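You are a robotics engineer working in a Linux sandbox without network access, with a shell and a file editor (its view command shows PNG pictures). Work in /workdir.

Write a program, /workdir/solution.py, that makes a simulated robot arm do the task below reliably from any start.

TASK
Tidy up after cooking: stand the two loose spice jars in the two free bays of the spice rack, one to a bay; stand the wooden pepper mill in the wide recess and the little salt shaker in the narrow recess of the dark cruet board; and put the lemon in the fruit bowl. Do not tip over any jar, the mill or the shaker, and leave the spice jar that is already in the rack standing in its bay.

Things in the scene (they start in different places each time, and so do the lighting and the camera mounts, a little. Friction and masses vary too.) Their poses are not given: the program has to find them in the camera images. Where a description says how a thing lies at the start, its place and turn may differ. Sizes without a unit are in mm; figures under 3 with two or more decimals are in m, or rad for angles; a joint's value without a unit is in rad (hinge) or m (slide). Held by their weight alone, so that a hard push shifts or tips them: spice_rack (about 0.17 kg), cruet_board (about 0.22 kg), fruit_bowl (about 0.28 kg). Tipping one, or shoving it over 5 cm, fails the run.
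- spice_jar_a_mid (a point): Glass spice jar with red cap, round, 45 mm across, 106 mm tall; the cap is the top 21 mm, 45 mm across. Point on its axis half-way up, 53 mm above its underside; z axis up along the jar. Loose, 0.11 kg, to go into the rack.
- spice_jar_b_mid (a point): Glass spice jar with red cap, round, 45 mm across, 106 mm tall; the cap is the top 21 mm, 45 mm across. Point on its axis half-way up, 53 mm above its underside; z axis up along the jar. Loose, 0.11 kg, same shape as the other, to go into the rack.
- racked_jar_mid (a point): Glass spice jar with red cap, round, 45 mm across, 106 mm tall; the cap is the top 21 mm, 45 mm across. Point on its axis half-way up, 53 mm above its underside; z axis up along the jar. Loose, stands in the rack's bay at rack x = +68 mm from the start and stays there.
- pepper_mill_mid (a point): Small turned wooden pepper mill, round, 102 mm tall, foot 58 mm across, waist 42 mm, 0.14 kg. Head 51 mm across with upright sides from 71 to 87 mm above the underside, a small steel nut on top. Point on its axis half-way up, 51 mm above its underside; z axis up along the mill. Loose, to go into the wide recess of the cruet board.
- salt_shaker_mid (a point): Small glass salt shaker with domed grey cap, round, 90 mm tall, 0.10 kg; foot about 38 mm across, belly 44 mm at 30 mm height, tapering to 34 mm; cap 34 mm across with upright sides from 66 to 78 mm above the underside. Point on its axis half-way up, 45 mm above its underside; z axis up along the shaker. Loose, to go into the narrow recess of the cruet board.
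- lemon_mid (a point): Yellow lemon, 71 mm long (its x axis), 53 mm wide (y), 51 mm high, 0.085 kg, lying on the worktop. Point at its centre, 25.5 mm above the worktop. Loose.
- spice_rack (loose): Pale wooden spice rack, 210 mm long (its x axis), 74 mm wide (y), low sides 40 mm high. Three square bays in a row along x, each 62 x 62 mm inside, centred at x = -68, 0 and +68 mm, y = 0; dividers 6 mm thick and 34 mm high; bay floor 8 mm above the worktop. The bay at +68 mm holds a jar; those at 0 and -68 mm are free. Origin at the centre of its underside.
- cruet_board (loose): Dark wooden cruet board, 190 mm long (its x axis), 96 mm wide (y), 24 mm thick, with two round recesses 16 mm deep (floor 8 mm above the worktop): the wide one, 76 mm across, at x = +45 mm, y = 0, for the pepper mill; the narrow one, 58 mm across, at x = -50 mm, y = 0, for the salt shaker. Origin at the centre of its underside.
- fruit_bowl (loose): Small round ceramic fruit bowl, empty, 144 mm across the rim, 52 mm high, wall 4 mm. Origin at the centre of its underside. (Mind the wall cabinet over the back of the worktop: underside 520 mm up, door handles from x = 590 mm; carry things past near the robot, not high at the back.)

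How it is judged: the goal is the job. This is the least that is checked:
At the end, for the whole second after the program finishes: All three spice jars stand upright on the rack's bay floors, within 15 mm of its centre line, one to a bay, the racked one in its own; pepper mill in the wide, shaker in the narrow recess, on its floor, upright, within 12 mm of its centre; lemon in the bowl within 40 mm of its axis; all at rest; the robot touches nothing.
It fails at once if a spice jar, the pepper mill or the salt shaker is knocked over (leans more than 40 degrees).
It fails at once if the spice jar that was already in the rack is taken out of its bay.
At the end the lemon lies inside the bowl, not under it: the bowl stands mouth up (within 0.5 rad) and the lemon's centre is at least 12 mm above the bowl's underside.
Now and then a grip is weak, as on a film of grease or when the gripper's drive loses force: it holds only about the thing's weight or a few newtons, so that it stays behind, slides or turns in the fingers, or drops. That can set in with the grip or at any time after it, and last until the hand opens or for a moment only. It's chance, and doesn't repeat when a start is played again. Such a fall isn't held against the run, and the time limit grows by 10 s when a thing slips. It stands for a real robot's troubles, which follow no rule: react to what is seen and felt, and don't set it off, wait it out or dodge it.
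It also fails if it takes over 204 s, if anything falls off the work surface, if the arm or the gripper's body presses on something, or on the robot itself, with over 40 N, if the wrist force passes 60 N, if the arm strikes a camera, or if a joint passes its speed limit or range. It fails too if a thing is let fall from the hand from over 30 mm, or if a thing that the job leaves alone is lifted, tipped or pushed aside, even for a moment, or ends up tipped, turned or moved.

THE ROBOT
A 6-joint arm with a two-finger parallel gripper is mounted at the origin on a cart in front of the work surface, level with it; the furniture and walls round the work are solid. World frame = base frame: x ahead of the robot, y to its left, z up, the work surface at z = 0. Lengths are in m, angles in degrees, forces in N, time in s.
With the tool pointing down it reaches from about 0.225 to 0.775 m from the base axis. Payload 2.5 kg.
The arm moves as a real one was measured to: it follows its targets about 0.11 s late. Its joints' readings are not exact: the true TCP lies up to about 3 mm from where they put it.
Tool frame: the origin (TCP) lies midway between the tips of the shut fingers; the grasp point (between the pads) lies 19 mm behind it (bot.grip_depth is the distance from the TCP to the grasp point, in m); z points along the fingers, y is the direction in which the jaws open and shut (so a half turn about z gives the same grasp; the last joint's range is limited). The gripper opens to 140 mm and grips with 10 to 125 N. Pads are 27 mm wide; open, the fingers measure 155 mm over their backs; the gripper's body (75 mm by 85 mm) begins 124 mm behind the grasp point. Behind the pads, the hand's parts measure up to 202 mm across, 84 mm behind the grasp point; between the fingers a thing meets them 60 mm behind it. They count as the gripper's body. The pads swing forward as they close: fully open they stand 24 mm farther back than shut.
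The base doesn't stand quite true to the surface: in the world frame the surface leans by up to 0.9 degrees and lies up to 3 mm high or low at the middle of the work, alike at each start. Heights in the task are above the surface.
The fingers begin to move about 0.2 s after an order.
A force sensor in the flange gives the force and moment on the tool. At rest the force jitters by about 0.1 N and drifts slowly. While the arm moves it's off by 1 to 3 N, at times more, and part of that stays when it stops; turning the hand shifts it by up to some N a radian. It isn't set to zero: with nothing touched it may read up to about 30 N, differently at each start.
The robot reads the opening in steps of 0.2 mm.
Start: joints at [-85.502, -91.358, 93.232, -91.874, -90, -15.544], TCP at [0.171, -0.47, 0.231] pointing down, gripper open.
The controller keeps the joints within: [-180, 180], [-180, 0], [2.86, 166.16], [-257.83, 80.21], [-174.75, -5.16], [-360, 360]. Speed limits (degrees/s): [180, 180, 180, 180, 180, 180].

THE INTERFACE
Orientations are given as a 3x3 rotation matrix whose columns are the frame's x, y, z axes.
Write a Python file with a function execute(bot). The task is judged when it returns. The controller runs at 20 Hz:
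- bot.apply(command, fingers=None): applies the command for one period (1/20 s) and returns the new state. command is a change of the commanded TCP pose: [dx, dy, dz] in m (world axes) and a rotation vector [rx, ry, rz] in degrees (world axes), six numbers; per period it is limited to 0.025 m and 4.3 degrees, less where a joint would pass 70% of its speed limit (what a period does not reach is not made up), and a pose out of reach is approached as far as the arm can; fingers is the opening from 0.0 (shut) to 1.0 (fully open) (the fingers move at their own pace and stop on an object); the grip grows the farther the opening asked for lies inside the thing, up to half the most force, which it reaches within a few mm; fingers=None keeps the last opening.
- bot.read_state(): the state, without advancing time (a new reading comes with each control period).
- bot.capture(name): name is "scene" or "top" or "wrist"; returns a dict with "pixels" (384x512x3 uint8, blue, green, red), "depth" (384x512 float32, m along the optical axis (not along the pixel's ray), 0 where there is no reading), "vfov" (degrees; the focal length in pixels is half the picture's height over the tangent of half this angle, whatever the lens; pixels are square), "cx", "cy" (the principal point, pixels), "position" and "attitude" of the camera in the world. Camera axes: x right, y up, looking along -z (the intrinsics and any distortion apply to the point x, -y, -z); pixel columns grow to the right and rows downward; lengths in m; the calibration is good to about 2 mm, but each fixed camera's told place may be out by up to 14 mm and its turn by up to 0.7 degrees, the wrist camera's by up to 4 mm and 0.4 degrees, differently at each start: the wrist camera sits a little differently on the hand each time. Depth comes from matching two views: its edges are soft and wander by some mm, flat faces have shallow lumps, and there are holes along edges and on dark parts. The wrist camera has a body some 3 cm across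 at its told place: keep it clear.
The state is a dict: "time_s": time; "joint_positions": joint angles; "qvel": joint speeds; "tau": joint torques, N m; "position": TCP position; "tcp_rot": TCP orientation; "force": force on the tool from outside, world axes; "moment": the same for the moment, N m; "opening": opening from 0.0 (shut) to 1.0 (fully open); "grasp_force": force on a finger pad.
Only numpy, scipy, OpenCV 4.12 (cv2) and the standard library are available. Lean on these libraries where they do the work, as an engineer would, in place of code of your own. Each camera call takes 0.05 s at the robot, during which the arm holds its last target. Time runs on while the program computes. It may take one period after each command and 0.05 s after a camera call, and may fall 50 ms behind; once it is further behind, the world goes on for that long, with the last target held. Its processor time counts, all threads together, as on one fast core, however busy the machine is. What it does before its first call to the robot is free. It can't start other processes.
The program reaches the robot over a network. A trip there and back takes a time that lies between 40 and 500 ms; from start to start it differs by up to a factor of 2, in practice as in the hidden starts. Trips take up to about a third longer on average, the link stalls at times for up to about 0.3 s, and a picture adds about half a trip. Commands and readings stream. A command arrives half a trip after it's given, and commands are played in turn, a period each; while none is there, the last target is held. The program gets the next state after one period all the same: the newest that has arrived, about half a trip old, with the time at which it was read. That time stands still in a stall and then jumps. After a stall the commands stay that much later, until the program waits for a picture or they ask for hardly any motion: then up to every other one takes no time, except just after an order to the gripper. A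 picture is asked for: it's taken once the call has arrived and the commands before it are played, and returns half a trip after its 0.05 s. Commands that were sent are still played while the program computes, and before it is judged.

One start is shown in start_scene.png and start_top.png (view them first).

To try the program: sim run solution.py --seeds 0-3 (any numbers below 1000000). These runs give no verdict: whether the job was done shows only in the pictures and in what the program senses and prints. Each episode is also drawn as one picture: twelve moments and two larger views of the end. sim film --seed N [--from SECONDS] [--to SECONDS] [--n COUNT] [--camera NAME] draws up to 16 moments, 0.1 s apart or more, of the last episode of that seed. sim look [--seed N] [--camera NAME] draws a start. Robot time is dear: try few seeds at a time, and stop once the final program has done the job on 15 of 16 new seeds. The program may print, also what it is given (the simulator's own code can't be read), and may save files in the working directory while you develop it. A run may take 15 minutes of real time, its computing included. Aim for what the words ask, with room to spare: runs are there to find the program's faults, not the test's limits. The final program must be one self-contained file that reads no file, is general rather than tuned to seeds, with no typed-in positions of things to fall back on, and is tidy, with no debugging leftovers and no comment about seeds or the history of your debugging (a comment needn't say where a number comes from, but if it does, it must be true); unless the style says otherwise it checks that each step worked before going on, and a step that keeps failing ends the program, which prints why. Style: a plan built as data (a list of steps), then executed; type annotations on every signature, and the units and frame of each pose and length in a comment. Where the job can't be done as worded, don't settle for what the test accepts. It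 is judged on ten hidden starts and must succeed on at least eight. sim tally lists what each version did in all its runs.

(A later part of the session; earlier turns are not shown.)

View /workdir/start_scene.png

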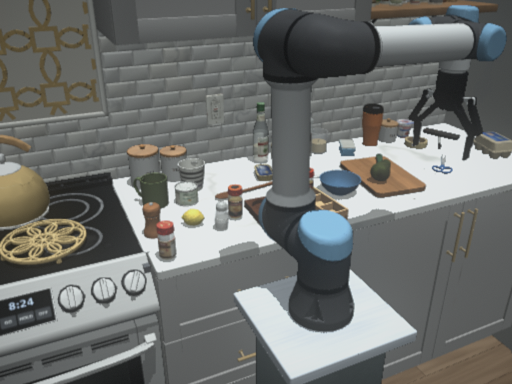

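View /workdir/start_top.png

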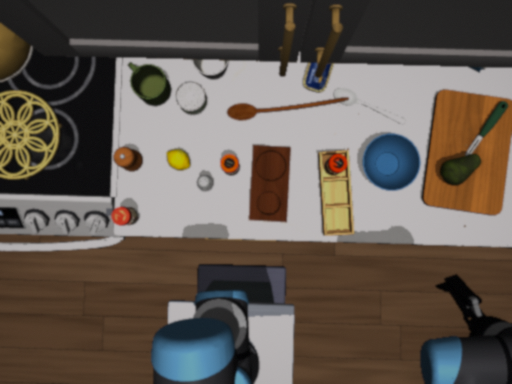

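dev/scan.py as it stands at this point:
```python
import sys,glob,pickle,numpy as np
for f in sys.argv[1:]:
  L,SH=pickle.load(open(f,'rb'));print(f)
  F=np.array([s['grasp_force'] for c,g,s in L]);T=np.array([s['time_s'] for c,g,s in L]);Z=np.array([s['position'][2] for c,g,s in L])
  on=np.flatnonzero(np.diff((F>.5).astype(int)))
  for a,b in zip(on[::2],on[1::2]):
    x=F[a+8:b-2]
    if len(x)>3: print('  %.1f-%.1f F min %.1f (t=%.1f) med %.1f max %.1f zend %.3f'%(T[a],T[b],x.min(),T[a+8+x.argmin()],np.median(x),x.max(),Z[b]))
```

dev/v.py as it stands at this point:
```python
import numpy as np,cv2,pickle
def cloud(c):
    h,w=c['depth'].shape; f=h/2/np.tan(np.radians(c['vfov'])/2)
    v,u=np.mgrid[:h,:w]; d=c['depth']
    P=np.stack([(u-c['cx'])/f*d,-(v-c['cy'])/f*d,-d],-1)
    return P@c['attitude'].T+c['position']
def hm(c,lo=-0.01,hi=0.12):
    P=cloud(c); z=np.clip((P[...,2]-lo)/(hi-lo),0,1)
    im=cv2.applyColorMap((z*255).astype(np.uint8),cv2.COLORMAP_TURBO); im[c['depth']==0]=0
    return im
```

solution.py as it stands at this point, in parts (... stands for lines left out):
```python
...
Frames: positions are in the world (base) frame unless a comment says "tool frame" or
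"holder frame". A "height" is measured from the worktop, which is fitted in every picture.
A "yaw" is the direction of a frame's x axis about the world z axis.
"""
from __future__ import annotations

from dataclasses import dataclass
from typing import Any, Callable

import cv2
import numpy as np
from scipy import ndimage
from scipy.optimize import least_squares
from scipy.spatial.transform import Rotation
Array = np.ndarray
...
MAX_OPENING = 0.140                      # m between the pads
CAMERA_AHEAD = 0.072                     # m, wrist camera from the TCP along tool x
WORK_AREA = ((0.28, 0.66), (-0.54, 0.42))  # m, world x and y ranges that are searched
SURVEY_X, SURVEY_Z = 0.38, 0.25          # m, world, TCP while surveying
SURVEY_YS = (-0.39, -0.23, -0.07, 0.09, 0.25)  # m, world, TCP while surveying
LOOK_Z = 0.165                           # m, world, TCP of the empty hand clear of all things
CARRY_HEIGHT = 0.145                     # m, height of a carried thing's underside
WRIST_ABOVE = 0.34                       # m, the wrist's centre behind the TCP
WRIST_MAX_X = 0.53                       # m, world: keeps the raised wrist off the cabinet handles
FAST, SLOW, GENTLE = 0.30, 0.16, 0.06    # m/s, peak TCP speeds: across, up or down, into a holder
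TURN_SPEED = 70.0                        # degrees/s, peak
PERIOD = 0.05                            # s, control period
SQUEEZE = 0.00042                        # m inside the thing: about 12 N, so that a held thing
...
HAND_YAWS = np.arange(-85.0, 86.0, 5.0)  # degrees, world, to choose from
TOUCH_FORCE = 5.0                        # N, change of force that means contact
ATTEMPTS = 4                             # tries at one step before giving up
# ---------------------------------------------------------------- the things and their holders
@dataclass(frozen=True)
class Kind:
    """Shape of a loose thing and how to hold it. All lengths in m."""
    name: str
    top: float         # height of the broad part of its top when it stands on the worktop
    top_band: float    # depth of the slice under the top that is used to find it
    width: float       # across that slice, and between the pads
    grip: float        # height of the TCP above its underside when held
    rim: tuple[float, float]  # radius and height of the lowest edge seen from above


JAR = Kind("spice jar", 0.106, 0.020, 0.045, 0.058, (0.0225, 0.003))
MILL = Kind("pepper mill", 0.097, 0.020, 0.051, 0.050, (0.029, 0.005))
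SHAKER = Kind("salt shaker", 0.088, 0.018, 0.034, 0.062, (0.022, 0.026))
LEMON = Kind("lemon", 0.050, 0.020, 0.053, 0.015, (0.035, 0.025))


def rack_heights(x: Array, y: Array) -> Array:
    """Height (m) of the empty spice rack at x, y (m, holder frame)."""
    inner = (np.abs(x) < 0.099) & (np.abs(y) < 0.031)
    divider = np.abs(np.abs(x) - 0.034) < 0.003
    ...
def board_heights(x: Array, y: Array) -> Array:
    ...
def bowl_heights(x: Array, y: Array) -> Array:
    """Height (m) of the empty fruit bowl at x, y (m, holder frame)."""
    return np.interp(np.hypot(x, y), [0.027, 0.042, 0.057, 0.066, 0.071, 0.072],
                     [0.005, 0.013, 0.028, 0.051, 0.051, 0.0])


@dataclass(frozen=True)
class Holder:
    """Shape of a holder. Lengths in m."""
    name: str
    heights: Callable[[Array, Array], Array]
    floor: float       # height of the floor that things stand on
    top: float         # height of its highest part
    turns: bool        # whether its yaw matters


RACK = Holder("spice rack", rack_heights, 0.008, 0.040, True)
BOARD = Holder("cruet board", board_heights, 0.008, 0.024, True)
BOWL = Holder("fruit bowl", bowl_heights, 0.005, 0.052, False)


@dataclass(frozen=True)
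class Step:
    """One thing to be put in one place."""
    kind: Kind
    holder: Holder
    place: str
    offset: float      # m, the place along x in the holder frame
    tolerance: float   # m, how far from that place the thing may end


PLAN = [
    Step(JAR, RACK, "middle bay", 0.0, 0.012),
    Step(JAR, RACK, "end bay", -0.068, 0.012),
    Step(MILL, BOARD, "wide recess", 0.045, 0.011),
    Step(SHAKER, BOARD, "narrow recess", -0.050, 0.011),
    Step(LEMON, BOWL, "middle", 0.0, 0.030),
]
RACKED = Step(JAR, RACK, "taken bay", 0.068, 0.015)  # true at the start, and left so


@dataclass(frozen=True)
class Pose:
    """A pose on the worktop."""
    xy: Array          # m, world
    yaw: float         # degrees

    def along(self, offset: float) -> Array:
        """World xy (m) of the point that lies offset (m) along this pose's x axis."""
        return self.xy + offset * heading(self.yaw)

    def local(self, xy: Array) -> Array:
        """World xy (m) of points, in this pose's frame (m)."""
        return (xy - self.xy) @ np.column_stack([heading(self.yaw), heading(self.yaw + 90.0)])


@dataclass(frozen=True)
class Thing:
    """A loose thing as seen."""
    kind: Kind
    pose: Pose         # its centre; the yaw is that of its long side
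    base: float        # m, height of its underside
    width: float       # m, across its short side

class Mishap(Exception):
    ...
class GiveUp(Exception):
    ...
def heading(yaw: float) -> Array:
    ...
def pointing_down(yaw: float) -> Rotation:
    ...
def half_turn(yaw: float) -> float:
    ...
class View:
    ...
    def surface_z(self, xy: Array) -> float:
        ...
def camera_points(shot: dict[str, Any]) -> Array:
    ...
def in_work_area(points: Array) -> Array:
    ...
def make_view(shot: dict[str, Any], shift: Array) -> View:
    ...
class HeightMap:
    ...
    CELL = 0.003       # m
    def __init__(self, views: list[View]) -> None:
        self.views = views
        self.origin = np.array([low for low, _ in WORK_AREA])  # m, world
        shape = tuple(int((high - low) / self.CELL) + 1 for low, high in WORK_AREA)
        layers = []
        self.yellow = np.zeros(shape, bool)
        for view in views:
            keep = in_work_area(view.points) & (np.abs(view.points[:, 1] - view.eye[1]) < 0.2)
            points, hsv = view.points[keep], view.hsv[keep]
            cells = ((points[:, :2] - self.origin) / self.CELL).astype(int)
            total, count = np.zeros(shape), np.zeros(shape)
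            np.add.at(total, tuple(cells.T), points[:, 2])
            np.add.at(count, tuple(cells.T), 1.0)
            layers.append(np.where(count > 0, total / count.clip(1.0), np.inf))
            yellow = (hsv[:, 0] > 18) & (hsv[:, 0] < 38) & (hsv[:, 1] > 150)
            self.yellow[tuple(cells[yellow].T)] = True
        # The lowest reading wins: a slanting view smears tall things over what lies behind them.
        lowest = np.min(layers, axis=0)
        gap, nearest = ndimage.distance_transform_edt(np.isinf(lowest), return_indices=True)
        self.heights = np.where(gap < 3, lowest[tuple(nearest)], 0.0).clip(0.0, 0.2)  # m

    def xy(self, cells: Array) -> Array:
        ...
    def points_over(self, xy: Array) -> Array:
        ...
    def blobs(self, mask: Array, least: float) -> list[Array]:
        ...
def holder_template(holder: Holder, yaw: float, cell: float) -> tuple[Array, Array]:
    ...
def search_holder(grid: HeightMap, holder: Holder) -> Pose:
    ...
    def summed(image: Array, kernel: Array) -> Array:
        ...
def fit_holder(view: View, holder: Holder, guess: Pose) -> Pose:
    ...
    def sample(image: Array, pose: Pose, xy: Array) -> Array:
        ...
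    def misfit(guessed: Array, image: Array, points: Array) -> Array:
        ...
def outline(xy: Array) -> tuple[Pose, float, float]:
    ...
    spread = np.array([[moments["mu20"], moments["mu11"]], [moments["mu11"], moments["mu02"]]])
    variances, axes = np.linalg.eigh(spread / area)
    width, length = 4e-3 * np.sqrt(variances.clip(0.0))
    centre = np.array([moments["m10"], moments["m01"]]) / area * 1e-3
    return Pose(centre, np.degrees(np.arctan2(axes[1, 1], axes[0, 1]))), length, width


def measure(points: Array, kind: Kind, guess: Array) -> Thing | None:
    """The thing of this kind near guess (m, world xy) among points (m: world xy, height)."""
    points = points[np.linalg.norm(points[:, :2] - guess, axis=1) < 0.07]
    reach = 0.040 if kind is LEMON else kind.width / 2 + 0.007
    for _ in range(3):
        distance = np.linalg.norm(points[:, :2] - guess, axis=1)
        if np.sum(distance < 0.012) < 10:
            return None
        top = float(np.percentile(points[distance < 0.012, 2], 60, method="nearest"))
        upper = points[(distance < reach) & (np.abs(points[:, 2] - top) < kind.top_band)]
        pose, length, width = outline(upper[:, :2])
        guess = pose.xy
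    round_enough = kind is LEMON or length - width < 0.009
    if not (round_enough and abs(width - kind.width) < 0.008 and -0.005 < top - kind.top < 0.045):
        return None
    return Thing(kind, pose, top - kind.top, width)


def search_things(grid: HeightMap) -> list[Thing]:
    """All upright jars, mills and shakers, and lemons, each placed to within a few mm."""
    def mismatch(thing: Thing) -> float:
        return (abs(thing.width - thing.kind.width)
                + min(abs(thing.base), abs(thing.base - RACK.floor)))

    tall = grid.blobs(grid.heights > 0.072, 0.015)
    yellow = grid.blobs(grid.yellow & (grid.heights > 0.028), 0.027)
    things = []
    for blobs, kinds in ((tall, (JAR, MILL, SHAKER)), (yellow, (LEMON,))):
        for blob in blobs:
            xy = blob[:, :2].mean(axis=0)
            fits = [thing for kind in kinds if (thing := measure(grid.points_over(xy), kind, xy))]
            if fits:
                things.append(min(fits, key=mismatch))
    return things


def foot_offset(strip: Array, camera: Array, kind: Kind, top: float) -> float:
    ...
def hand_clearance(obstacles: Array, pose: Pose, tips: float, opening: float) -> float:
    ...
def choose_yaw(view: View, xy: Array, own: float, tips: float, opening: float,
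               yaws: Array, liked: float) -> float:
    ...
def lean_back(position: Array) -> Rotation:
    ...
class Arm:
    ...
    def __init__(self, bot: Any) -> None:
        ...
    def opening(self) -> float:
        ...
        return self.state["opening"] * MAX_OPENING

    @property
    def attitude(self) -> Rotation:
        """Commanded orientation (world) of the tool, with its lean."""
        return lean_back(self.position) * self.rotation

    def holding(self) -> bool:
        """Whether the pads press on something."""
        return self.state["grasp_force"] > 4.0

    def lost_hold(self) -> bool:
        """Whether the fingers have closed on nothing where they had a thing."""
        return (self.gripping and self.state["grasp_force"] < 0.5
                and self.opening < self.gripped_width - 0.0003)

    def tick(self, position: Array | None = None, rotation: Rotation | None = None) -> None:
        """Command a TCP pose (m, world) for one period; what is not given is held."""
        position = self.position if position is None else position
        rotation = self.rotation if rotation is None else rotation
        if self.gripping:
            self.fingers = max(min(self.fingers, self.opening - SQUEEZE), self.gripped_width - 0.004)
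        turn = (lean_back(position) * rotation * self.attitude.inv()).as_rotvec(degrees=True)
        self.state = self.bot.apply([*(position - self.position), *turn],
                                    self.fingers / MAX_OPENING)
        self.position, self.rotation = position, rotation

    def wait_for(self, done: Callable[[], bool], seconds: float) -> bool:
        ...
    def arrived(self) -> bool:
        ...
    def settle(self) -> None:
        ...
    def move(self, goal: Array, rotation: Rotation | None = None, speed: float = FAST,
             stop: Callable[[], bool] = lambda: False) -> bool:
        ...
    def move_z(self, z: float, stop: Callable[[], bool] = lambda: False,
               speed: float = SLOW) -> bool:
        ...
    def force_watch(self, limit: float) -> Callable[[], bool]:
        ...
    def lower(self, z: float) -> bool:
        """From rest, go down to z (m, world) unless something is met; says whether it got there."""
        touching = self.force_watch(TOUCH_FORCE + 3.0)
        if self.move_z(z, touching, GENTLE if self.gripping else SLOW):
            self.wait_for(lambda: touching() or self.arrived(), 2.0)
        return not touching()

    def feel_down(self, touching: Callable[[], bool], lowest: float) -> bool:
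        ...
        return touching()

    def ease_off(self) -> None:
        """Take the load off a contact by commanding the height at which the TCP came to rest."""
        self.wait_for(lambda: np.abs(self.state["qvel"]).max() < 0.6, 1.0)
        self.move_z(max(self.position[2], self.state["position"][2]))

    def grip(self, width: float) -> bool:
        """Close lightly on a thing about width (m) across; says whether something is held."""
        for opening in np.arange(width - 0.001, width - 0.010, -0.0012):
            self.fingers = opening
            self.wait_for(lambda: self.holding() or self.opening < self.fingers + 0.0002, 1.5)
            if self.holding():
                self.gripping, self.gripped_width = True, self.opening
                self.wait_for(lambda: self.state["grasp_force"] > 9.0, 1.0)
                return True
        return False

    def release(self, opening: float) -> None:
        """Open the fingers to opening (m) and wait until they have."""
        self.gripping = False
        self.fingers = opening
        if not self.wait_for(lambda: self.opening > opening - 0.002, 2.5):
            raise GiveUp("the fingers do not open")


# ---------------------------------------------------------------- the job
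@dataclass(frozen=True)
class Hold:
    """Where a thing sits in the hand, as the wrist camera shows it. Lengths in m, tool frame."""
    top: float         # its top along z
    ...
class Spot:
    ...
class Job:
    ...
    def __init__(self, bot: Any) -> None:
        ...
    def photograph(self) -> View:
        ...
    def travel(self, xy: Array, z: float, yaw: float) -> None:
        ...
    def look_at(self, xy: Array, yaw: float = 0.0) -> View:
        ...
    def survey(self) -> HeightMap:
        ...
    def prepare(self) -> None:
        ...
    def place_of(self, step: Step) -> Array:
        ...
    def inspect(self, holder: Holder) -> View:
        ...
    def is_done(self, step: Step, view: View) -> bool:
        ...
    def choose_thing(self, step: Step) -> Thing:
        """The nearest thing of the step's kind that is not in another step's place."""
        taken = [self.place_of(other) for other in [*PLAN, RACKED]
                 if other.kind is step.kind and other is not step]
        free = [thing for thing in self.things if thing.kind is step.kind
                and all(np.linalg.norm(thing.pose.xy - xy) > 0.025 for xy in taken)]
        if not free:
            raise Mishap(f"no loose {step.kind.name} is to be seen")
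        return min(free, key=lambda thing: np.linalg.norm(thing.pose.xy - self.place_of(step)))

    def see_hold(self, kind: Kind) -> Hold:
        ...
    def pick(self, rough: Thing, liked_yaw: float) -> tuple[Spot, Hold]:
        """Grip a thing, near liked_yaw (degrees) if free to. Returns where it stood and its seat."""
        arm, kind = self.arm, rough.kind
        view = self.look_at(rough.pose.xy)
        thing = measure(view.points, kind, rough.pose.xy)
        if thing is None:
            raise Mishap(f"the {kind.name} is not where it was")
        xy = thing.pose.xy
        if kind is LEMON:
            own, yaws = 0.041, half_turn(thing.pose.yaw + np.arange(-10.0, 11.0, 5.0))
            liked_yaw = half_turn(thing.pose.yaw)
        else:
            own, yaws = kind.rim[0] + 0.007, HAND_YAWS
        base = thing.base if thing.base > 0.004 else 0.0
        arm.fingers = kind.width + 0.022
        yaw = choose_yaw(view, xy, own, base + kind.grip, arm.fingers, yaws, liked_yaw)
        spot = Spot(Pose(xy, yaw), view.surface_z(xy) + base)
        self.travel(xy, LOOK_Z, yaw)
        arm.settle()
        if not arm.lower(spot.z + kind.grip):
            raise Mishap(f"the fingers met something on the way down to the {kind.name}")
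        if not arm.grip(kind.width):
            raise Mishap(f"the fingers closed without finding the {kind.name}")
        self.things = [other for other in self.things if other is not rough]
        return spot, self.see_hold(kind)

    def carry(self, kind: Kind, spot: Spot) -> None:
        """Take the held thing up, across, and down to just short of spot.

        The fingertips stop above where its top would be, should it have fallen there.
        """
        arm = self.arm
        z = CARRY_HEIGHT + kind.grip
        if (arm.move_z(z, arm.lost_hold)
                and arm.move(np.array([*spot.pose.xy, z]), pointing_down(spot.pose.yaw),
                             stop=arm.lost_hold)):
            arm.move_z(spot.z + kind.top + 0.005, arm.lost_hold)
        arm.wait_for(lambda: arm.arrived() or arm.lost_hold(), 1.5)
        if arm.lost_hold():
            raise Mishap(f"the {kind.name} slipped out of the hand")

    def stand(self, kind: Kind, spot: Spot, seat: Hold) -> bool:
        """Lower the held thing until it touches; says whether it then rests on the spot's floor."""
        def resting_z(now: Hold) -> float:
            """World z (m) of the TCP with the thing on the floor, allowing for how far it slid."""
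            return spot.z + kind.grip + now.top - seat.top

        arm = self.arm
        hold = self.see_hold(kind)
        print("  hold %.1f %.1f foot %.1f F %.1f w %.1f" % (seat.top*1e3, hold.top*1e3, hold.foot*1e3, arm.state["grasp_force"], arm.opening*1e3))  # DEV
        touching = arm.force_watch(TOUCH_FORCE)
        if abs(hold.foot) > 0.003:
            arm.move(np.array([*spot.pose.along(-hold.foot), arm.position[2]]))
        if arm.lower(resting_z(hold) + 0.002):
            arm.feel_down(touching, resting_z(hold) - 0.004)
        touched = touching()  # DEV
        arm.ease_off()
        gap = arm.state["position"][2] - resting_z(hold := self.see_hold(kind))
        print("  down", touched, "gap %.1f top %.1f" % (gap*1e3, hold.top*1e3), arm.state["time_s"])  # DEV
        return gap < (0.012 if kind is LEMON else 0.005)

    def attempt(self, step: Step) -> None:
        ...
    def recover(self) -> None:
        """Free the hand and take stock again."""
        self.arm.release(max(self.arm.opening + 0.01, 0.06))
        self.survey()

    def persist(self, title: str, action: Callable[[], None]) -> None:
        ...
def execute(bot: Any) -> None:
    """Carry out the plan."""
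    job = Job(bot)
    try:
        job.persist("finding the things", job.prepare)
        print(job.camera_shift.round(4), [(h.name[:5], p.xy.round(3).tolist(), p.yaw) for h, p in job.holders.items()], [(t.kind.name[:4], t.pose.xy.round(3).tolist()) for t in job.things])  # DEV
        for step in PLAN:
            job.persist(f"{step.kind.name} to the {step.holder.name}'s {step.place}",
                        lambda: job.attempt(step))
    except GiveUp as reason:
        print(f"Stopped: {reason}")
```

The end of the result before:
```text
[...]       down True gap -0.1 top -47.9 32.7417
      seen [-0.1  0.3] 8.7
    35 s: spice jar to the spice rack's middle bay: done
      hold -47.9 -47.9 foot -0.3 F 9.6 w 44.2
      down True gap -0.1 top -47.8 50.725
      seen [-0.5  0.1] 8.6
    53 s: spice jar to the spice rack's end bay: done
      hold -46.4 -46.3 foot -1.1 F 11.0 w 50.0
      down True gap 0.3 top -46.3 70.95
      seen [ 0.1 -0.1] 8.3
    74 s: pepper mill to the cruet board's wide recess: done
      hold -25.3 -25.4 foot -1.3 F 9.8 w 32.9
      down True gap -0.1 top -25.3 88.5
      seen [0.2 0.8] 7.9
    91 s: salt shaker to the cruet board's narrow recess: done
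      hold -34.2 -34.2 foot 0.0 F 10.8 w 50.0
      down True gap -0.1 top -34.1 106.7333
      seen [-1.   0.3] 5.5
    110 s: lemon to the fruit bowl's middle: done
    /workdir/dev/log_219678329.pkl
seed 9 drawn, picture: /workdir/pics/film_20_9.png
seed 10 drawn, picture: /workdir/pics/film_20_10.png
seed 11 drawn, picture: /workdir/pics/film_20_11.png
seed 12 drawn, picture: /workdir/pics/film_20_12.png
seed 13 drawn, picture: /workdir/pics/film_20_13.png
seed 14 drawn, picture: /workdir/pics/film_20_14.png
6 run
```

```bash
cd /workdir; python3 dev/scan.py dev/log_* | awk '/F min/{print $4,$7,$9}' | sort -k2 -n | tr '\n' ';'; mv dev/log_* dev/old; python3 - <<'E'
s=open('solution.py').read()
def rep(a,b):
    global s
    assert s.count(a)==1,a
    s=s.replace(a,b)
a=s.index("    def holding(self)");b=s.index("    def lost_hold")
s=s[:a]+s[b:]
a=s.index("    def grip(self");b=s.index("    def release(")
s=s[:a]+'''    def grip(self, width: float) -> bool:
        """Close lightly on a thing about width (m) across; opens again unless the grip is firm."""
        def pressing(force: float) -> bool:
            return self.state["grasp_force"] > force

        before = self.fingers
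        for opening in np.arange(width - 0.001, width - 0.010, -0.001):
            self.fingers = opening
            self.wait_for(lambda: pressing(1.5) or self.opening < self.fingers + 0.0002, 1.5)
            if pressing(1.5):
                self.gripping, self.gripped_width = True, self.opening
                if self.wait_for(lambda: pressing(8.5), 3.0):
                    self.gripped_width = self.opening
                    return True
                break
        self.release(before)
        return False

'''+s[b:]
rep("self.gripped_width - 0.004)","self.gripped_width - 0.003)")
rep('the fingers closed without finding the {kind.name}','the fingers got no firm grip on the {kind.name}')
rep('''        if self.move_z(z, touching, GENTLE if self.gripping else SLOW):
            self.wait_for(lambda: touching() or self.arrived(), 2.0)
        return not touching()''','''
        def stop() -> bool:
            return touching() or self.lost_hold()

        if self.move_z(z, stop, GENTLE if self.gripping else SLOW):
            self.wait_for(lambda: stop() or self.arrived(), 2.0)
        return not stop()''')
a=s.index("        if (arm.move_z(z, arm.lost_hold)");b=s.index("    def stand(")
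s=s[:a]+'''        there = False
        while not there:  # again if the hold faltered but was not lost
            there = (arm.move_z(z, arm.lost_hold)
                     and arm.move(np.array([*spot.pose.xy, z]), pointing_down(spot.pose.yaw),
                                  stop=arm.lost_hold)
                     and arm.move_z(spot.z + kind.top + 0.005, arm.lost_hold))
            arm.wait_for(arm.arrived, 1.5)
            if arm.lost_hold():
                raise Mishap(f"the {kind.name} slipped out of the hand")

'''+s[b:]
rep('''        self.arm.release(max(self.arm.opening + 0.01, 0.06))
''','''        if self.arm.gripping:
            self.arm.release(self.arm.gripped_width + 0.018)
''')
rep('''                + min(abs(thing.base), abs(thing.base - RACK.floor)))''','''                + min(abs(thing.base - floor) for floor in (0.0, RACK.floor, BOARD.top)))''')
rep('''    tolerance: float   # m, how far from that place the thing may end
''','''    tolerance: float   # m, how far from that place the thing may end

    def __str__(self) -> str:
        return f"{self.kind.name} in the {self.place} of the {self.holder.name}"
''')
a=s.index("        for step in PLAN:\n")
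s=s[:a]+'''        for step in PLAN:
            job.persist(str(step), partial(job.attempt, step))
        for step in PLAN:  # a later step may have disturbed an earlier one
            job.persist(f"checking the {step}", partial(job.attempt, step))
    except GiveUp as reason:
        print(f"Stopped: {reason}")
'''
rep("from typing","from functools import partial\nfrom typing")
open('solution.py','w').write(s)
E
cat > dev/inject.py <<'E'

_execute0 = execute
def execute(bot):
    class F:
        def __init__(s): s.n=0; s.held=False; s.st=bot.read_state(); s.z=s.st['position'][2]; s.done=set(); s.k=0; s.top=0; s.grip_depth=bot.grip_depth
        def read_state(s): return bot.read_state()
        def capture(s,n): return bot.capture(n)
        def apply(s,c,f=None):
            s.z+=c[2]
            if not s.held and s.st['grasp_force']>8: s.held=True; s.n+=1; s.z0=s.z; s.f0=f; s.top=0; s.k=0; s.k2=0
            if s.held and f>s.f0+.04: s.held=False
            if s.held:
                s.top=max(s.top,s.z); mode=MODES.get(s.n); up=s.z-s.z0
                if mode=='stay':
                    if c[2]>0 and s.top<s.z0+.07: f+=.003/.14
                if mode=='slide' and s.top>.14 and abs(c[1])>.002 and s.k<1: s.k+=1; f+=.0015/.14
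                if mode=='late' and s.top>.14 and up<.028 and s.k<5: s.k+=1; f+=.003/.14
                if mode=='low' and up>.006 and s.top<s.z0+.08: f+=.005/.14
            s.st=bot.apply(c,f); return s.st
    _execute0(F())
E
(cat solution.py dev/rec.py dev/inject.py; echo "MODES={1:'stay',2:'slide',3:'late',4:'slide',5:'low',7:'low',8:'late'}") > dev/inj.py; sim run dev/inj.py --seeds 15-16 | grep -v match
```

```text
5.0 9.3 10.1;6.3 9.4 9.9;6.0 9.5 10.1;8.9 9.5 10.3;9.0 9.6 10.7;5.4 9.7 10.4;8.4 9.7 10.4;5.3 9.8 10.3;5.4 9.8 10.5;6.1 9.8 10.3;6.2 9.9 10.5;6.4 9.9 10.5;4.2 10.0 10.4;6.4 10.1 10.7;6.1 10.3 10.9;6.1 10.3 11.0;7.2 10.3 11.3;9.0 10.3 10.8;6.9 10.5 11.4;1.4 10.6 11.3;10.6 10.6 11.2;8.4 10.8 11.2;5.9 11.0 11.7;2.4 11.3 11.8;6.2 11.3 12.0;8.1 11.4 12.1;5.8 11.5 11.9;5.8 11.6 12.0;5.8 11.6 12.3;4.0 14.3 15.0;seed 15: stopped at 139.17 s: the program stopped with an error, or used up its computing time (139.17 s, 1.83 s of it while the program computed)
  peaks (forces smoothed over 0.04 s; joint_speed as a share of its limit): {'wrist_N': 18.05, 'joint_speed': 0.43}
  printed:
    Traceback (most recent call last):
      File "/workdir/dev/inj.py", line 826, in execute
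        _execute0(F())
        ~~~~~~~~~^^^^^
      File "/workdir/dev/inj.py", line 806, in execute
        pickle.dump((r.log,r.shots),open(name,"wb")); print(name)
        ~~~~~~~~~~~^^^^^^^^^^^^^^^^^^^^^^^^^^^^^^^^^
    OSError: [Errno 27] File too large
    17 s: finding the things: done
    [0.0001 0.0046 0.    ] [('spice', [0.456, -0.028], -5.0), ('cruet', [0.434, -0.374], 0.0), ('fruit', [0.414, -0.206], 0.0)] [('salt', [0.363, 0.254]), ('spic', [0.409, 0.14]), ('spic', [0.466, 0.069]), ('pepp', [0.5, 0.24]), ('spic', [0.526, -0.04]), ('lemo', [0.558, 0.096])]
    27 s: spice jar in the middle bay of the spice rack: the spice jar slipped out of the hand
      hold -49.3 -40.0 foot -0.7 F 10.9 w 44.0
      down True gap -0.0 top -40.0 50.4
      seen [0.1 0.5] 9.2
    53 s: spice jar in the middle bay of the spice rack: done
      hold -49.2 -49.3 foot -1.1 F 10.2 w 44.2
      down True gap -0.5 top -49.2 66.525
      seen [-2.1 -0.2] 9.1
    69 s: spice jar in the end bay of the spice rack: done
      hold -47.8 -40.0 foot -1.1 F 11.4 w 50.3
      down True gap 0.7 top -39.9 87.6583
      seen [0.5 0.7] 8.9
    90 s: pepper mill in the wide recess of the cruet board: done
      hold -26.5 -26.4 foot -0.2 F 9.9 w 32.7
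      down True gap -0.3 top -26.5 108.7167
      seen [-0.5  0.7] 8.3
    111 s: salt shaker in the narrow recess of the cruet board: done
      hold -35.6 -35.5 foot 0.0 F 9.7 w 51.1
      down True gap -0.0 top -35.5 129.1917
      seen [-0.9  0.5] 5.4
    132 s: lemon in the middle of the fruit bowl: done
      seen [-0.2  0.6] 9.0
    134 s: checking the spice jar in the middle bay of the spice rack: done
      seen [-1.8  0. ] 9.1
    134 s: checking the spice jar in the end bay of the spice rack: done
      seen [0.6 0.7] 8.9
    137 s: checking the pepper mill in the wide recess of the cruet board: done
      seen [-0.6  0.1] 8.3
    137 s: checking the salt shaker in the narrow recess of the cruet board: done
      seen [-0.2  0.7] 5.4
    139 s: checking the lemon in the middle of the fruit bowl: done
seed 16: stopped at 137.87 s: the program stopped with an error, or used up its computing time (137.87 s, 1.83 s of it while the program computed)
  peaks (forces smoothed over 0.04 s; joint_speed as a share of its limit): {'wrist_N': 14.27, 'joint_speed': 0.43}
  printed:
    Traceback (most recent call last):
      File "/workdir/dev/inj.py", line 826, in execute
        _execute0(F())
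        ~~~~~~~~~^^^^^
      File "/workdir/dev/inj.py", line 806, in execute
        pickle.dump((r.log,r.shots),open(name,"wb")); print(name)
        ~~~~~~~~~~~^^^^^^^^^^^^^^^^^^^^^^^^^^^^^^^^^
    OSError: [Errno 27] File too large
    16 s: finding the things: done
    [0.0024 0.001  0.    ] [('spice', [0.458, -0.41], 0.0), ('cruet', [0.438, -0.28], 5.0), ('fruit', [0.483, -0.077], 0.0)] [('spic', [0.417, 0.214]), ('salt', [0.421, 0.114]), ('pepp', [0.458, 0.043]), ('spic', [0.493, 0.241]), ('spic', [0.531, -0.408]), ('lemo', [0.556, 0.107])]
    29 s: spice jar in the middle bay of the spice rack: the spice jar slipped out of the hand
      hold -48.7 -32.1 foot -1.0 F 9.7 w 44.0
      down True gap 0.1 top -32.0 54.6583
      seen [-0.1  0.6] 8.8
    57 s: spice jar in the middle bay of the spice rack: done
      hold -48.5 -48.5 foot -0.1 F 9.5 w 44.2
      down True gap -0.2 top -48.4 74.3167
      seen [-1.2  0.1] 8.7
    76 s: spice jar in the end bay of the spice rack: done
      hold -47.3 -40.8 foot -1.9 F 10.4 w 50.3
      down True gap 0.2 top -40.7 91.2417
      seen [0.5 0.3] 8.7
    94 s: pepper mill in the wide recess of the cruet board: done
      hold -25.9 -25.9 foot -2.0 F 10.2 w 32.2
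      down True gap -0.2 top -25.8 110.1167
      seen [0.2 0.5] 8.1
    112 s: salt shaker in the narrow recess of the cruet board: done
      hold -34.9 -34.8 foot 0.0 F 9.5 w 51.1
      down True gap -0.0 top -34.8 128.4667
      seen [ 0.5 -0.2] 5.3
    131 s: lemon in the middle of the fruit bowl: done
      seen [-0.4  0.9] 8.8
    134 s: checking the spice jar in the middle bay of the spice rack: done
      seen [-1.2 -0. ] 8.7
    134 s: checking the spice jar in the end bay of the spice rack: done
      seen [0.2 0.2] 8.7
    135 s: checking the pepper mill in the wide recess of the cruet board: done
      seen [0.  0.5] 8.1
    136 s: checking the salt shaker in the narrow recess of the cruet board: done
      seen [0.9 0.1] 5.4
    138 s: checking the lemon in the middle of the fruit bowl: done
seed 15 drawn, picture: /workdir/pics/film_22_15.png
seed 16 drawn, picture: /workdir/pics/film_22_16.png
2 run
```

```bash
cd /workdir; rm -f dev/log_*; sed -i "s/if not s.held and s.st\['grasp_force'\]>8:/if not s.held and s.st['grasp_force']>8 and f<s.st['opening']:/; s/if s.held and f>s.f0+.04: s.held=False/if s.held and f>s.f0+.04: s.held=False; print('  [end of grip',s.n,MODES.get(s.n),']')/" dev/inject.py
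(cat solution.py dev/inject.py; echo "MODES={1:'late',3:'low',4:'late',5:'slide',6:'low',7:'late'}") > dev/inj.py; sim run dev/inj.py --seeds 17 | grep -v match
```

```text
seed 17: stopped at 116.72 s: the force at the wrist passed 60 N (116.72 s, 0.91 s of it while the program computed)
  peaks (forces smoothed over 0.04 s; joint_speed as a share of its limit): {'wrist_N': 60.86, 'joint_speed': 0.43}
  printed:
    17 s: finding the things: done
    [-0.0028  0.0009  0.    ] [('spice', [0.489, -0.059], 0.0), ('cruet', [0.464, -0.395], 0.0), ('fruit', [0.498, -0.254], 0.0)] [('pepp', [0.421, 0.2]), ('spic', [0.432, 0.074]), ('salt', [0.515, 0.146]), ('spic', [0.522, 0.066]), ('spic', [0.563, -0.058]), ('lemo', [0.487, 0.255]), ('lemo', [0.503, -0.545])]
      hold -48.6 -48.6 foot -0.0 F 10.1 w 44.2
      down True gap -0.2 top -45.2 31.175
      [end of grip 1 late ]
      seen [-0.3  0. ] 8.9
    34 s: spice jar in the middle bay of the spice rack: done
      hold -48.6 -48.7 foot -2.1 F 9.5 w 44.2
      down True gap -0.1 top -48.6 46.3667
      [end of grip 2 None ]
      seen [-2.4  0.2] 8.8
    48 s: spice jar in the end bay of the spice rack: done
    61 s: pepper mill in the wide recess of the cruet board: the pepper mill slipped out of the hand
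      [end of grip 3 low ]
      hold -47.1 -47.0 foot -1.0 F 10.9 w 50.0
      down True gap 0.1 top -43.2 86.4667
      [end of grip 4 late ]
      seen [ 2.9 -0.7] 8.9
    89 s: pepper mill in the wide recess of the cruet board: done
      hold -25.9 -24.0 foot -1.7 F 10.2 w 31.9
      down True gap -0.1 top -24.0 105.9583
      [end of grip 5 slide ]
      seen [ 0.5 -0.5] 8.2
    108 s: salt shaker in the narrow recess of the cruet board: done
seed 17 drawn, picture: /workdir/pics/film_23_17.png
1 run
```

```bash
cd /workdir; cat > dev/a.py <<'E'
import sys,glob;sys.path[:0]=['dev','.']
from v import *
import solution as S,time
np.set_printoptions(precision=3,suppress=True)
for f in sorted(glob.glob('dev/old/log_*'))[7:]:
  L,SH=pickle.load(open(f,'rb'))
  V=[S.make_view(c,np.zeros(3)) for c,s in SH[:5]];G=S.HeightMap(V);T=S.search_things(G)
  for t in T:
    if t.kind is S.LEMON:
      v=min(V,key=lambda v:np.linalg.norm(v.eye-t.pose.xy));P=v.points
      m=(np.linalg.norm(P[:,:2]-t.pose.xy,axis=1)<.04)&(abs(P[:,2]-t.base-.05)<.02)
      print(t.pose.xy,np.percentile(v.hsv[m],[10,50,90],axis=0).T.tolist(),np.array(S.outline(P[m,:2])[1:]),round(t.base,4),end=' ')
  P=V[0].points;m=(P[:,1]<-.48)&(P[:,2]>.05)&(P[:,0]<.6)&(P[:,0]>.4)
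  print('avo',np.percentile(V[0].hsv[m],[10,50,90],axis=0).T.tolist(), P[m,2].max().round(3), len(T))
E
python3 dev/a.py; sim film --seed 17 --from 113 --to 116.7 --n 4 --camera wrist
```

```text
[0.514 0.268] [[24.0, 28.0, 30.0], [227.8, 255.0, 255.0], [207.0, 242.0, 244.0]] [0.061 0.048] 0.0003 avo [[27.0, 33.0, 36.0], [118.0, 145.0, 177.0], [44.0, 70.0, 93.0]] 0.091 6
[0.56  0.247] [[24.0, 27.0, 30.0], [218.0, 255.0, 255.0], [153.9, 224.0, 228.0]] [0.061 0.049] -0.0002 avo [[28.0, 36.0, 39.0], [107.0, 141.0, 179.0], [36.0, 54.0, 72.0]] 0.091 6
[0.475 0.238] [[24.0, 26.0, 29.0], [223.0, 255.0, 255.0], [188.5, 236.0, 242.0]] [0.06  0.047] 0.0006 avo [[26.0, 34.0, 38.0], [107.0, 138.0, 172.0], [39.0, 56.0, 74.0]] 0.091 6
[0.428 0.228] [[22.0, 24.0, 30.0], [232.0, 255.0, 255.0], [147.0, 217.0, 245.0]] [0.06  0.048] 0.0003 avo [[24.0, 30.0, 33.0], [124.0, 150.0, 182.0], [49.0, 70.0, 92.0]] 0.091 6
[0.424 0.154] [[22.0, 24.0, 25.0], [222.0, 255.0, 255.0], [98.0, 118.0, 130.0]] [0.062 0.048] -0.0001 avo [[26.0, 33.0, 36.0], [113.0, 143.0, 180.0], [37.0, 51.0, 66.90000000000009]] 0.091 6
[0.526 0.273] [[25.0, 27.0, 29.0], [215.0, 255.0, 255.0], [178.10000000000002, 234.0, 244.0]] [0.06  0.049] 0.0 avo [[29.0, 36.0, 39.0], [103.0, 132.0, 165.0], [43.0, 63.0, 84.0]] 0.091 6
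[0.465 0.217] [[23.0, 27.0, 29.0], [221.10000000000002, 255.0, 255.0], [147.0, 237.5, 253.0]] [0.06  0.048] 0.0002 avo [[26.0, 33.0, 36.0], [102.0, 133.0, 165.0], [36.0, 66.0, 90.0]] 0.092 6
[0.526 0.27 ] [[23.0, 25.0, 29.0], [165.0, 196.0, 216.0], [174.0, 229.0, 236.0]] [0.06  0.049] -0.0002 avo [[19.0, 27.0, 32.0], [108.0, 130.0, 154.0], [55.0, 66.0, 82.0]] 0.091 6
[0.567 0.024] [[22.0, 24.0, 26.0], [177.0, 206.0, 221.0], [168.0, 208.0, 232.0]] [0.061 0.048] 0.0001 avo [[18.0, 24.0, 28.0], [117.0, 134.0, 155.0], [58.0, 69.0, 79.0]] 0.091 6
[0.436 0.009] [[24.0, 25.0, 27.0], [196.0, 224.0, 244.0], [182.0, 221.0, 239.0]] [0.061 0.048] 0.0002 avo [[24.0, 30.0, 34.0], [104.0, 124.0, 148.0], [53.0, 65.0, 79.0]] 0.091 6
picture: /workdir/pics/part_0_17.png
```

View /workdir/pics/part_0_17.png

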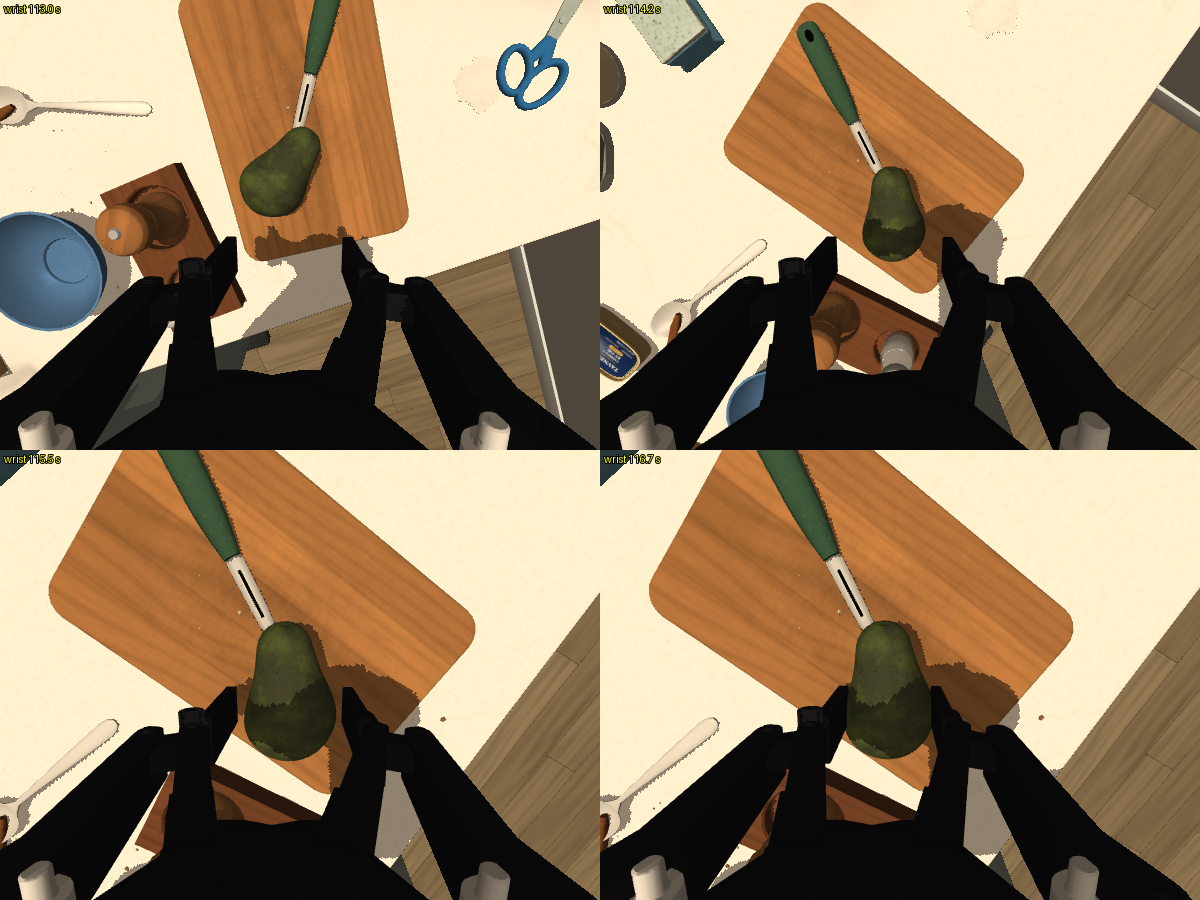

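```bash
cd /workdir; python3 - <<'E'
s=open('solution.py').read()
def rep(a,b):
    global s
    assert s.count(a)==1,a
    s=s.replace(a,b)
rep('''    width: float       # across that slice, and between the pads
''','''    length: float      # of that slice
    width: float       # of that slice, and between the pads
''')
rep("0.020, 0.045, 0.058,","0.020, 0.045, 0.045, 0.058,")
rep("0.020, 0.051, 0.050,","0.020, 0.051, 0.051, 0.050,")
rep("0.018, 0.034, 0.062,","0.018, 0.034, 0.034, 0.062,")
rep("0.020, 0.053, 0.015,","0.020, 0.062, 0.052, 0.015,")
rep('''    width: float       # m, across its short side
''','''    mismatch: float    # m, how far its size and height are from what its kind's would be
''')
a=s.index("def measure(");b=s.index("    tall = grid.blobs")
s=s[:a]+'''def measure(points: Array, kind: Kind, guess: Array) -> Thing | None:
    """The thing of this kind near guess (m, world xy) among points (m: world xy, height)."""
    points = points[np.linalg.norm(points[:, :2] - guess, axis=1) < 0.07]
    for _ in range(3):
        distance = np.linalg.norm(points[:, :2] - guess, axis=1)
        if np.sum(distance < 0.012) < 10:
            return None
        top = float(np.percentile(points[distance < 0.012, 2], 60, method="nearest"))
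        upper = (distance < kind.length / 2 + 0.008) & (np.abs(points[:, 2] - top) < kind.top_band)
        pose, length, width = outline(points[upper, :2])
        guess = pose.xy
    base = top - kind.top
    size_error = max(abs(length - kind.length), abs(width - kind.width))
    overflows = np.mean(distance[upper] > kind.length / 2 + 0.004) > 0.04
    if size_error > 0.008 or overflows or not -0.004 < base < 0.045:
        return None
    floor_error = min(abs(base - floor) for floor in (0.0, RACK.floor, BOARD.top))
    return Thing(kind, pose, base, size_error + floor_error)


def search_things(grid: HeightMap) -> list[Thing]:
    """All upright jars, mills and shakers, and lemons, each placed to within a few mm."""
'''+s[b:]
rep("min(fits, key=mismatch)","min(fits, key=lambda thing: thing.mismatch)")
rep('''            yellow = (hsv[:, 0] > 18) & (hsv[:, 0] < 38) & (hsv[:, 1] > 150)''','''            worktop_brightness = np.percentile(hsv[:, 2], 80)
            yellow = ((hsv[:, 0] > 18) & (hsv[:, 0] < 35) & (hsv[:, 1] > 150)
                      & (hsv[:, 2] > 0.45 * worktop_brightness))''')
rep('''"""The nearest thing of the step's kind that is not in another step's place."""''','''"""A thing of the step's kind outside the other places: the nearest of the best fitting."""''')
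rep('''        return min(free, key=lambda thing: np.linalg.norm(thing.pose.xy - self.place_of(step)))''','''        best = min(thing.mismatch for thing in free)
        return min((thing for thing in free if thing.mismatch < best + 0.004),
                   key=lambda thing: np.linalg.norm(thing.pose.xy - self.place_of(step)))''')
open('solution.py','w').write(s)
E
cat > dev/a.py <<'E'
import sys,glob;sys.path[:0]=['dev','.']
from v import *
import solution as S,time
np.set_printoptions(precision=3,suppress=True)
src=open('solution.py').read().replace("    if size_error > 0.008 or","    DBG.append((kind.name[:4],round(size_error*1e3,1),round(np.mean(distance[upper] > kind.length / 2 + 0.004),3),round(base*1e3)))\n    if size_error > 0.008 or")
S.DBG=[];exec(src,S.__dict__)
for f in sorted(glob.glob('dev/old/log_*'))[7:]:
  L,SH=pickle.load(open(f,'rb'))
  V=[S.make_view(c,np.zeros(3)) for c,s in SH[:5]];G=S.HeightMap(V);T=S.search_things(G)
  o=[]
  for t in T:
    S.DBG.clear();S.measure(G.points_over(t.pose.xy),t.kind,t.pose.xy);o.append('%s %.1f %.2f'%S.DBG[0][:3])
  S.DBG.clear()
  for k in (S.JAR,S.MILL,S.SHAKER,S.LEMON):assert S.measure(V[0].points,k,np.array([.5,-.54])) is None
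  print(len(T),o,'yellow blobs',[len(b) for b in G.blobs(G.yellow&(G.heights>.028),.027)],'\n     avo',[tuple(map(str,d)) for d in S.DBG])
  # all overhead looks
  w=[]
  for c,s in SH[5:]:
    if s['grasp_force']<1 and s['position'][2]>.16:
      v=S.make_view(c,np.zeros(3))
      for off in (-.068,-.05,0,.045,.068):
        for k in (S.JAR,S.MILL,S.SHAKER,S.LEMON):
          S.DBG.clear();m=S.measure(v.points,k,v.eye+[off,0])
          if m and m.mismatch<.005 or (m and k is S.LEMON):w.append(S.DBG[0][1:3])
  print('     overhead worst',np.max(w,0),len(w))
E
python3 dev/a.py
```

```text
6 ['spic 2.1 0.00', 'salt 1.2 0.00', 'pepp 2.7 0.00', 'spic 1.8 0.00', 'spic 2.2 0.00', 'lemo 3.8 0.00'] yellow blobs [226] 
     avo [('spic', '15.5', '0.234', '-17'), ('pepp', '15.2', '0.145', '-8'), ('salt', '15.5', '0.302', '1'), ('lemo', '14.9', '0.056', '39')]
     overhead worst [4.6   0.014] 26
6 ['salt 3.1 0.00', 'spic 3.3 0.00', 'spic 1.6 0.00', 'pepp 2.8 0.00', 'spic 3.3 0.00', 'lemo 3.3 0.00'] yellow blobs [219] 
     avo [('spic', '15.7', '0.221', '-18'), ('pepp', '16.2', '0.157', '-9'), ('salt', '15.5', '0.295', '0'), ('lemo', '15.8', '0.065', '38')]
     overhead worst [3.5   0.005] 24
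6 ['spic 2.8 0.00', 'spic 4.2 0.00', 'salt 2.5 0.00', 'pepp 2.6 0.00', 'spic 1.4 0.00', 'lemo 4.5 0.00'] yellow blobs [235] 
     avo [('spic', '15.8', '0.232', '-17'), ('pepp', '16.7', '0.174', '-8'), ('salt', '15.3', '0.295', '1'), ('lemo', '16.0', '0.072', '39')]
     overhead worst [3.9   0.007] 25
6 ['salt 1.5 0.00', 'spic 1.6 0.00', 'pepp 2.8 0.00', 'spic 2.2 0.00', 'spic 4.7 0.00', 'lemo 3.8 0.00'] yellow blobs [241] 
     avo [('spic', '16.0', '0.222', '-17'), ('pepp', '16.3', '0.168', '-8'), ('salt', '15.4', '0.296', '1'), ('lemo', '15.4', '0.066', '39')]
     overhead worst [4.3   0.005] 26
6 ['salt 1.7 0.00', 'spic 2.3 0.00', 'spic 2.2 0.00', 'pepp 2.5 0.00', 'spic 2.3 0.00', 'lemo 4.0 0.00'] yellow blobs [232] 
     avo [('spic', '15.9', '0.214', '-17'), ('pepp', '16.7', '0.179', '-8'), ('salt', '15.4', '0.291', '1'), ('lemo', '16.0', '0.076', '39')]
     overhead worst [3.7 0. ] 22
6 ['pepp 4.4 0.00', 'spic 1.6 0.00', 'spic 1.8 0.00', 'spic 3.1 0.00', 'salt 1.0 0.00', 'lemo 3.1 0.00'] yellow blobs [239] 
     avo [('spic', '15.8', '0.221', '-17'), ('pepp', '16.0', '0.154', '-8'), ('salt', '15.4', '0.289', '1'), ('lemo', '15.3', '0.062', '38')]
     overhead worst [4.9 0. ] 26
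6 ['spic 2.5 0.00', 'spic 3.0 0.00', 'spic 3.0 0.00', 'pepp 2.9 0.00', 'salt 2.0 0.00', 'lemo 4.3 0.00'] yellow blobs [233] 
     avo [('spic', '16.1', '0.218', '-17'), ('pepp', '16.3', '0.163', '-8'), ('salt', '15.6', '0.278', '1'), ('lemo', '15.3', '0.066', '39')]
     overhead worst [4.1 0. ] 26
6 ['pepp 2.8 0.00', 'spic 2.0 0.00', 'spic 2.7 0.00', 'spic 2.7 0.00', 'salt 1.5 0.00', 'lemo 3.4 0.00'] yellow blobs [224] 
     avo [('spic', '15.7', '0.226', '-17'), ('pepp', '15.9', '0.152', '-8'), ('salt', '15.5', '0.295', '1'), ('lemo', '15.3', '0.062', '38')]
     overhead worst [3.8   0.005] 26
6 ['spic 2.9 0.00', 'salt 1.7 0.00', 'pepp 2.9 0.00', 'spic 2.1 0.00', 'spic 4.1 0.00', 'lemo 3.9 0.00'] yellow blobs [200] 
     avo [('spic', '15.8', '0.227', '-17'), ('pepp', '16.1', '0.156', '-8'), ('salt', '15.3', '0.293', '1'), ('lemo', '15.8', '0.071', '39')]
     overhead worst [4.2   0.003] 26
6 ['salt 2.2 0.00', 'spic 3.1 0.00', 'pepp 3.1 0.00', 'spic 2.3 0.00', 'spic 4.2 0.00', 'lemo 4.5 0.00'] yellow blobs [237] 
     avo [('spic', '15.3', '0.217', '-17'), ('pepp', '15.3', '0.129', '-8'), ('salt', '15.6', '0.292', '1'), ('lemo', '15.0', '0.055', '39')]
     overhead worst [4.    0.001] 26
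```

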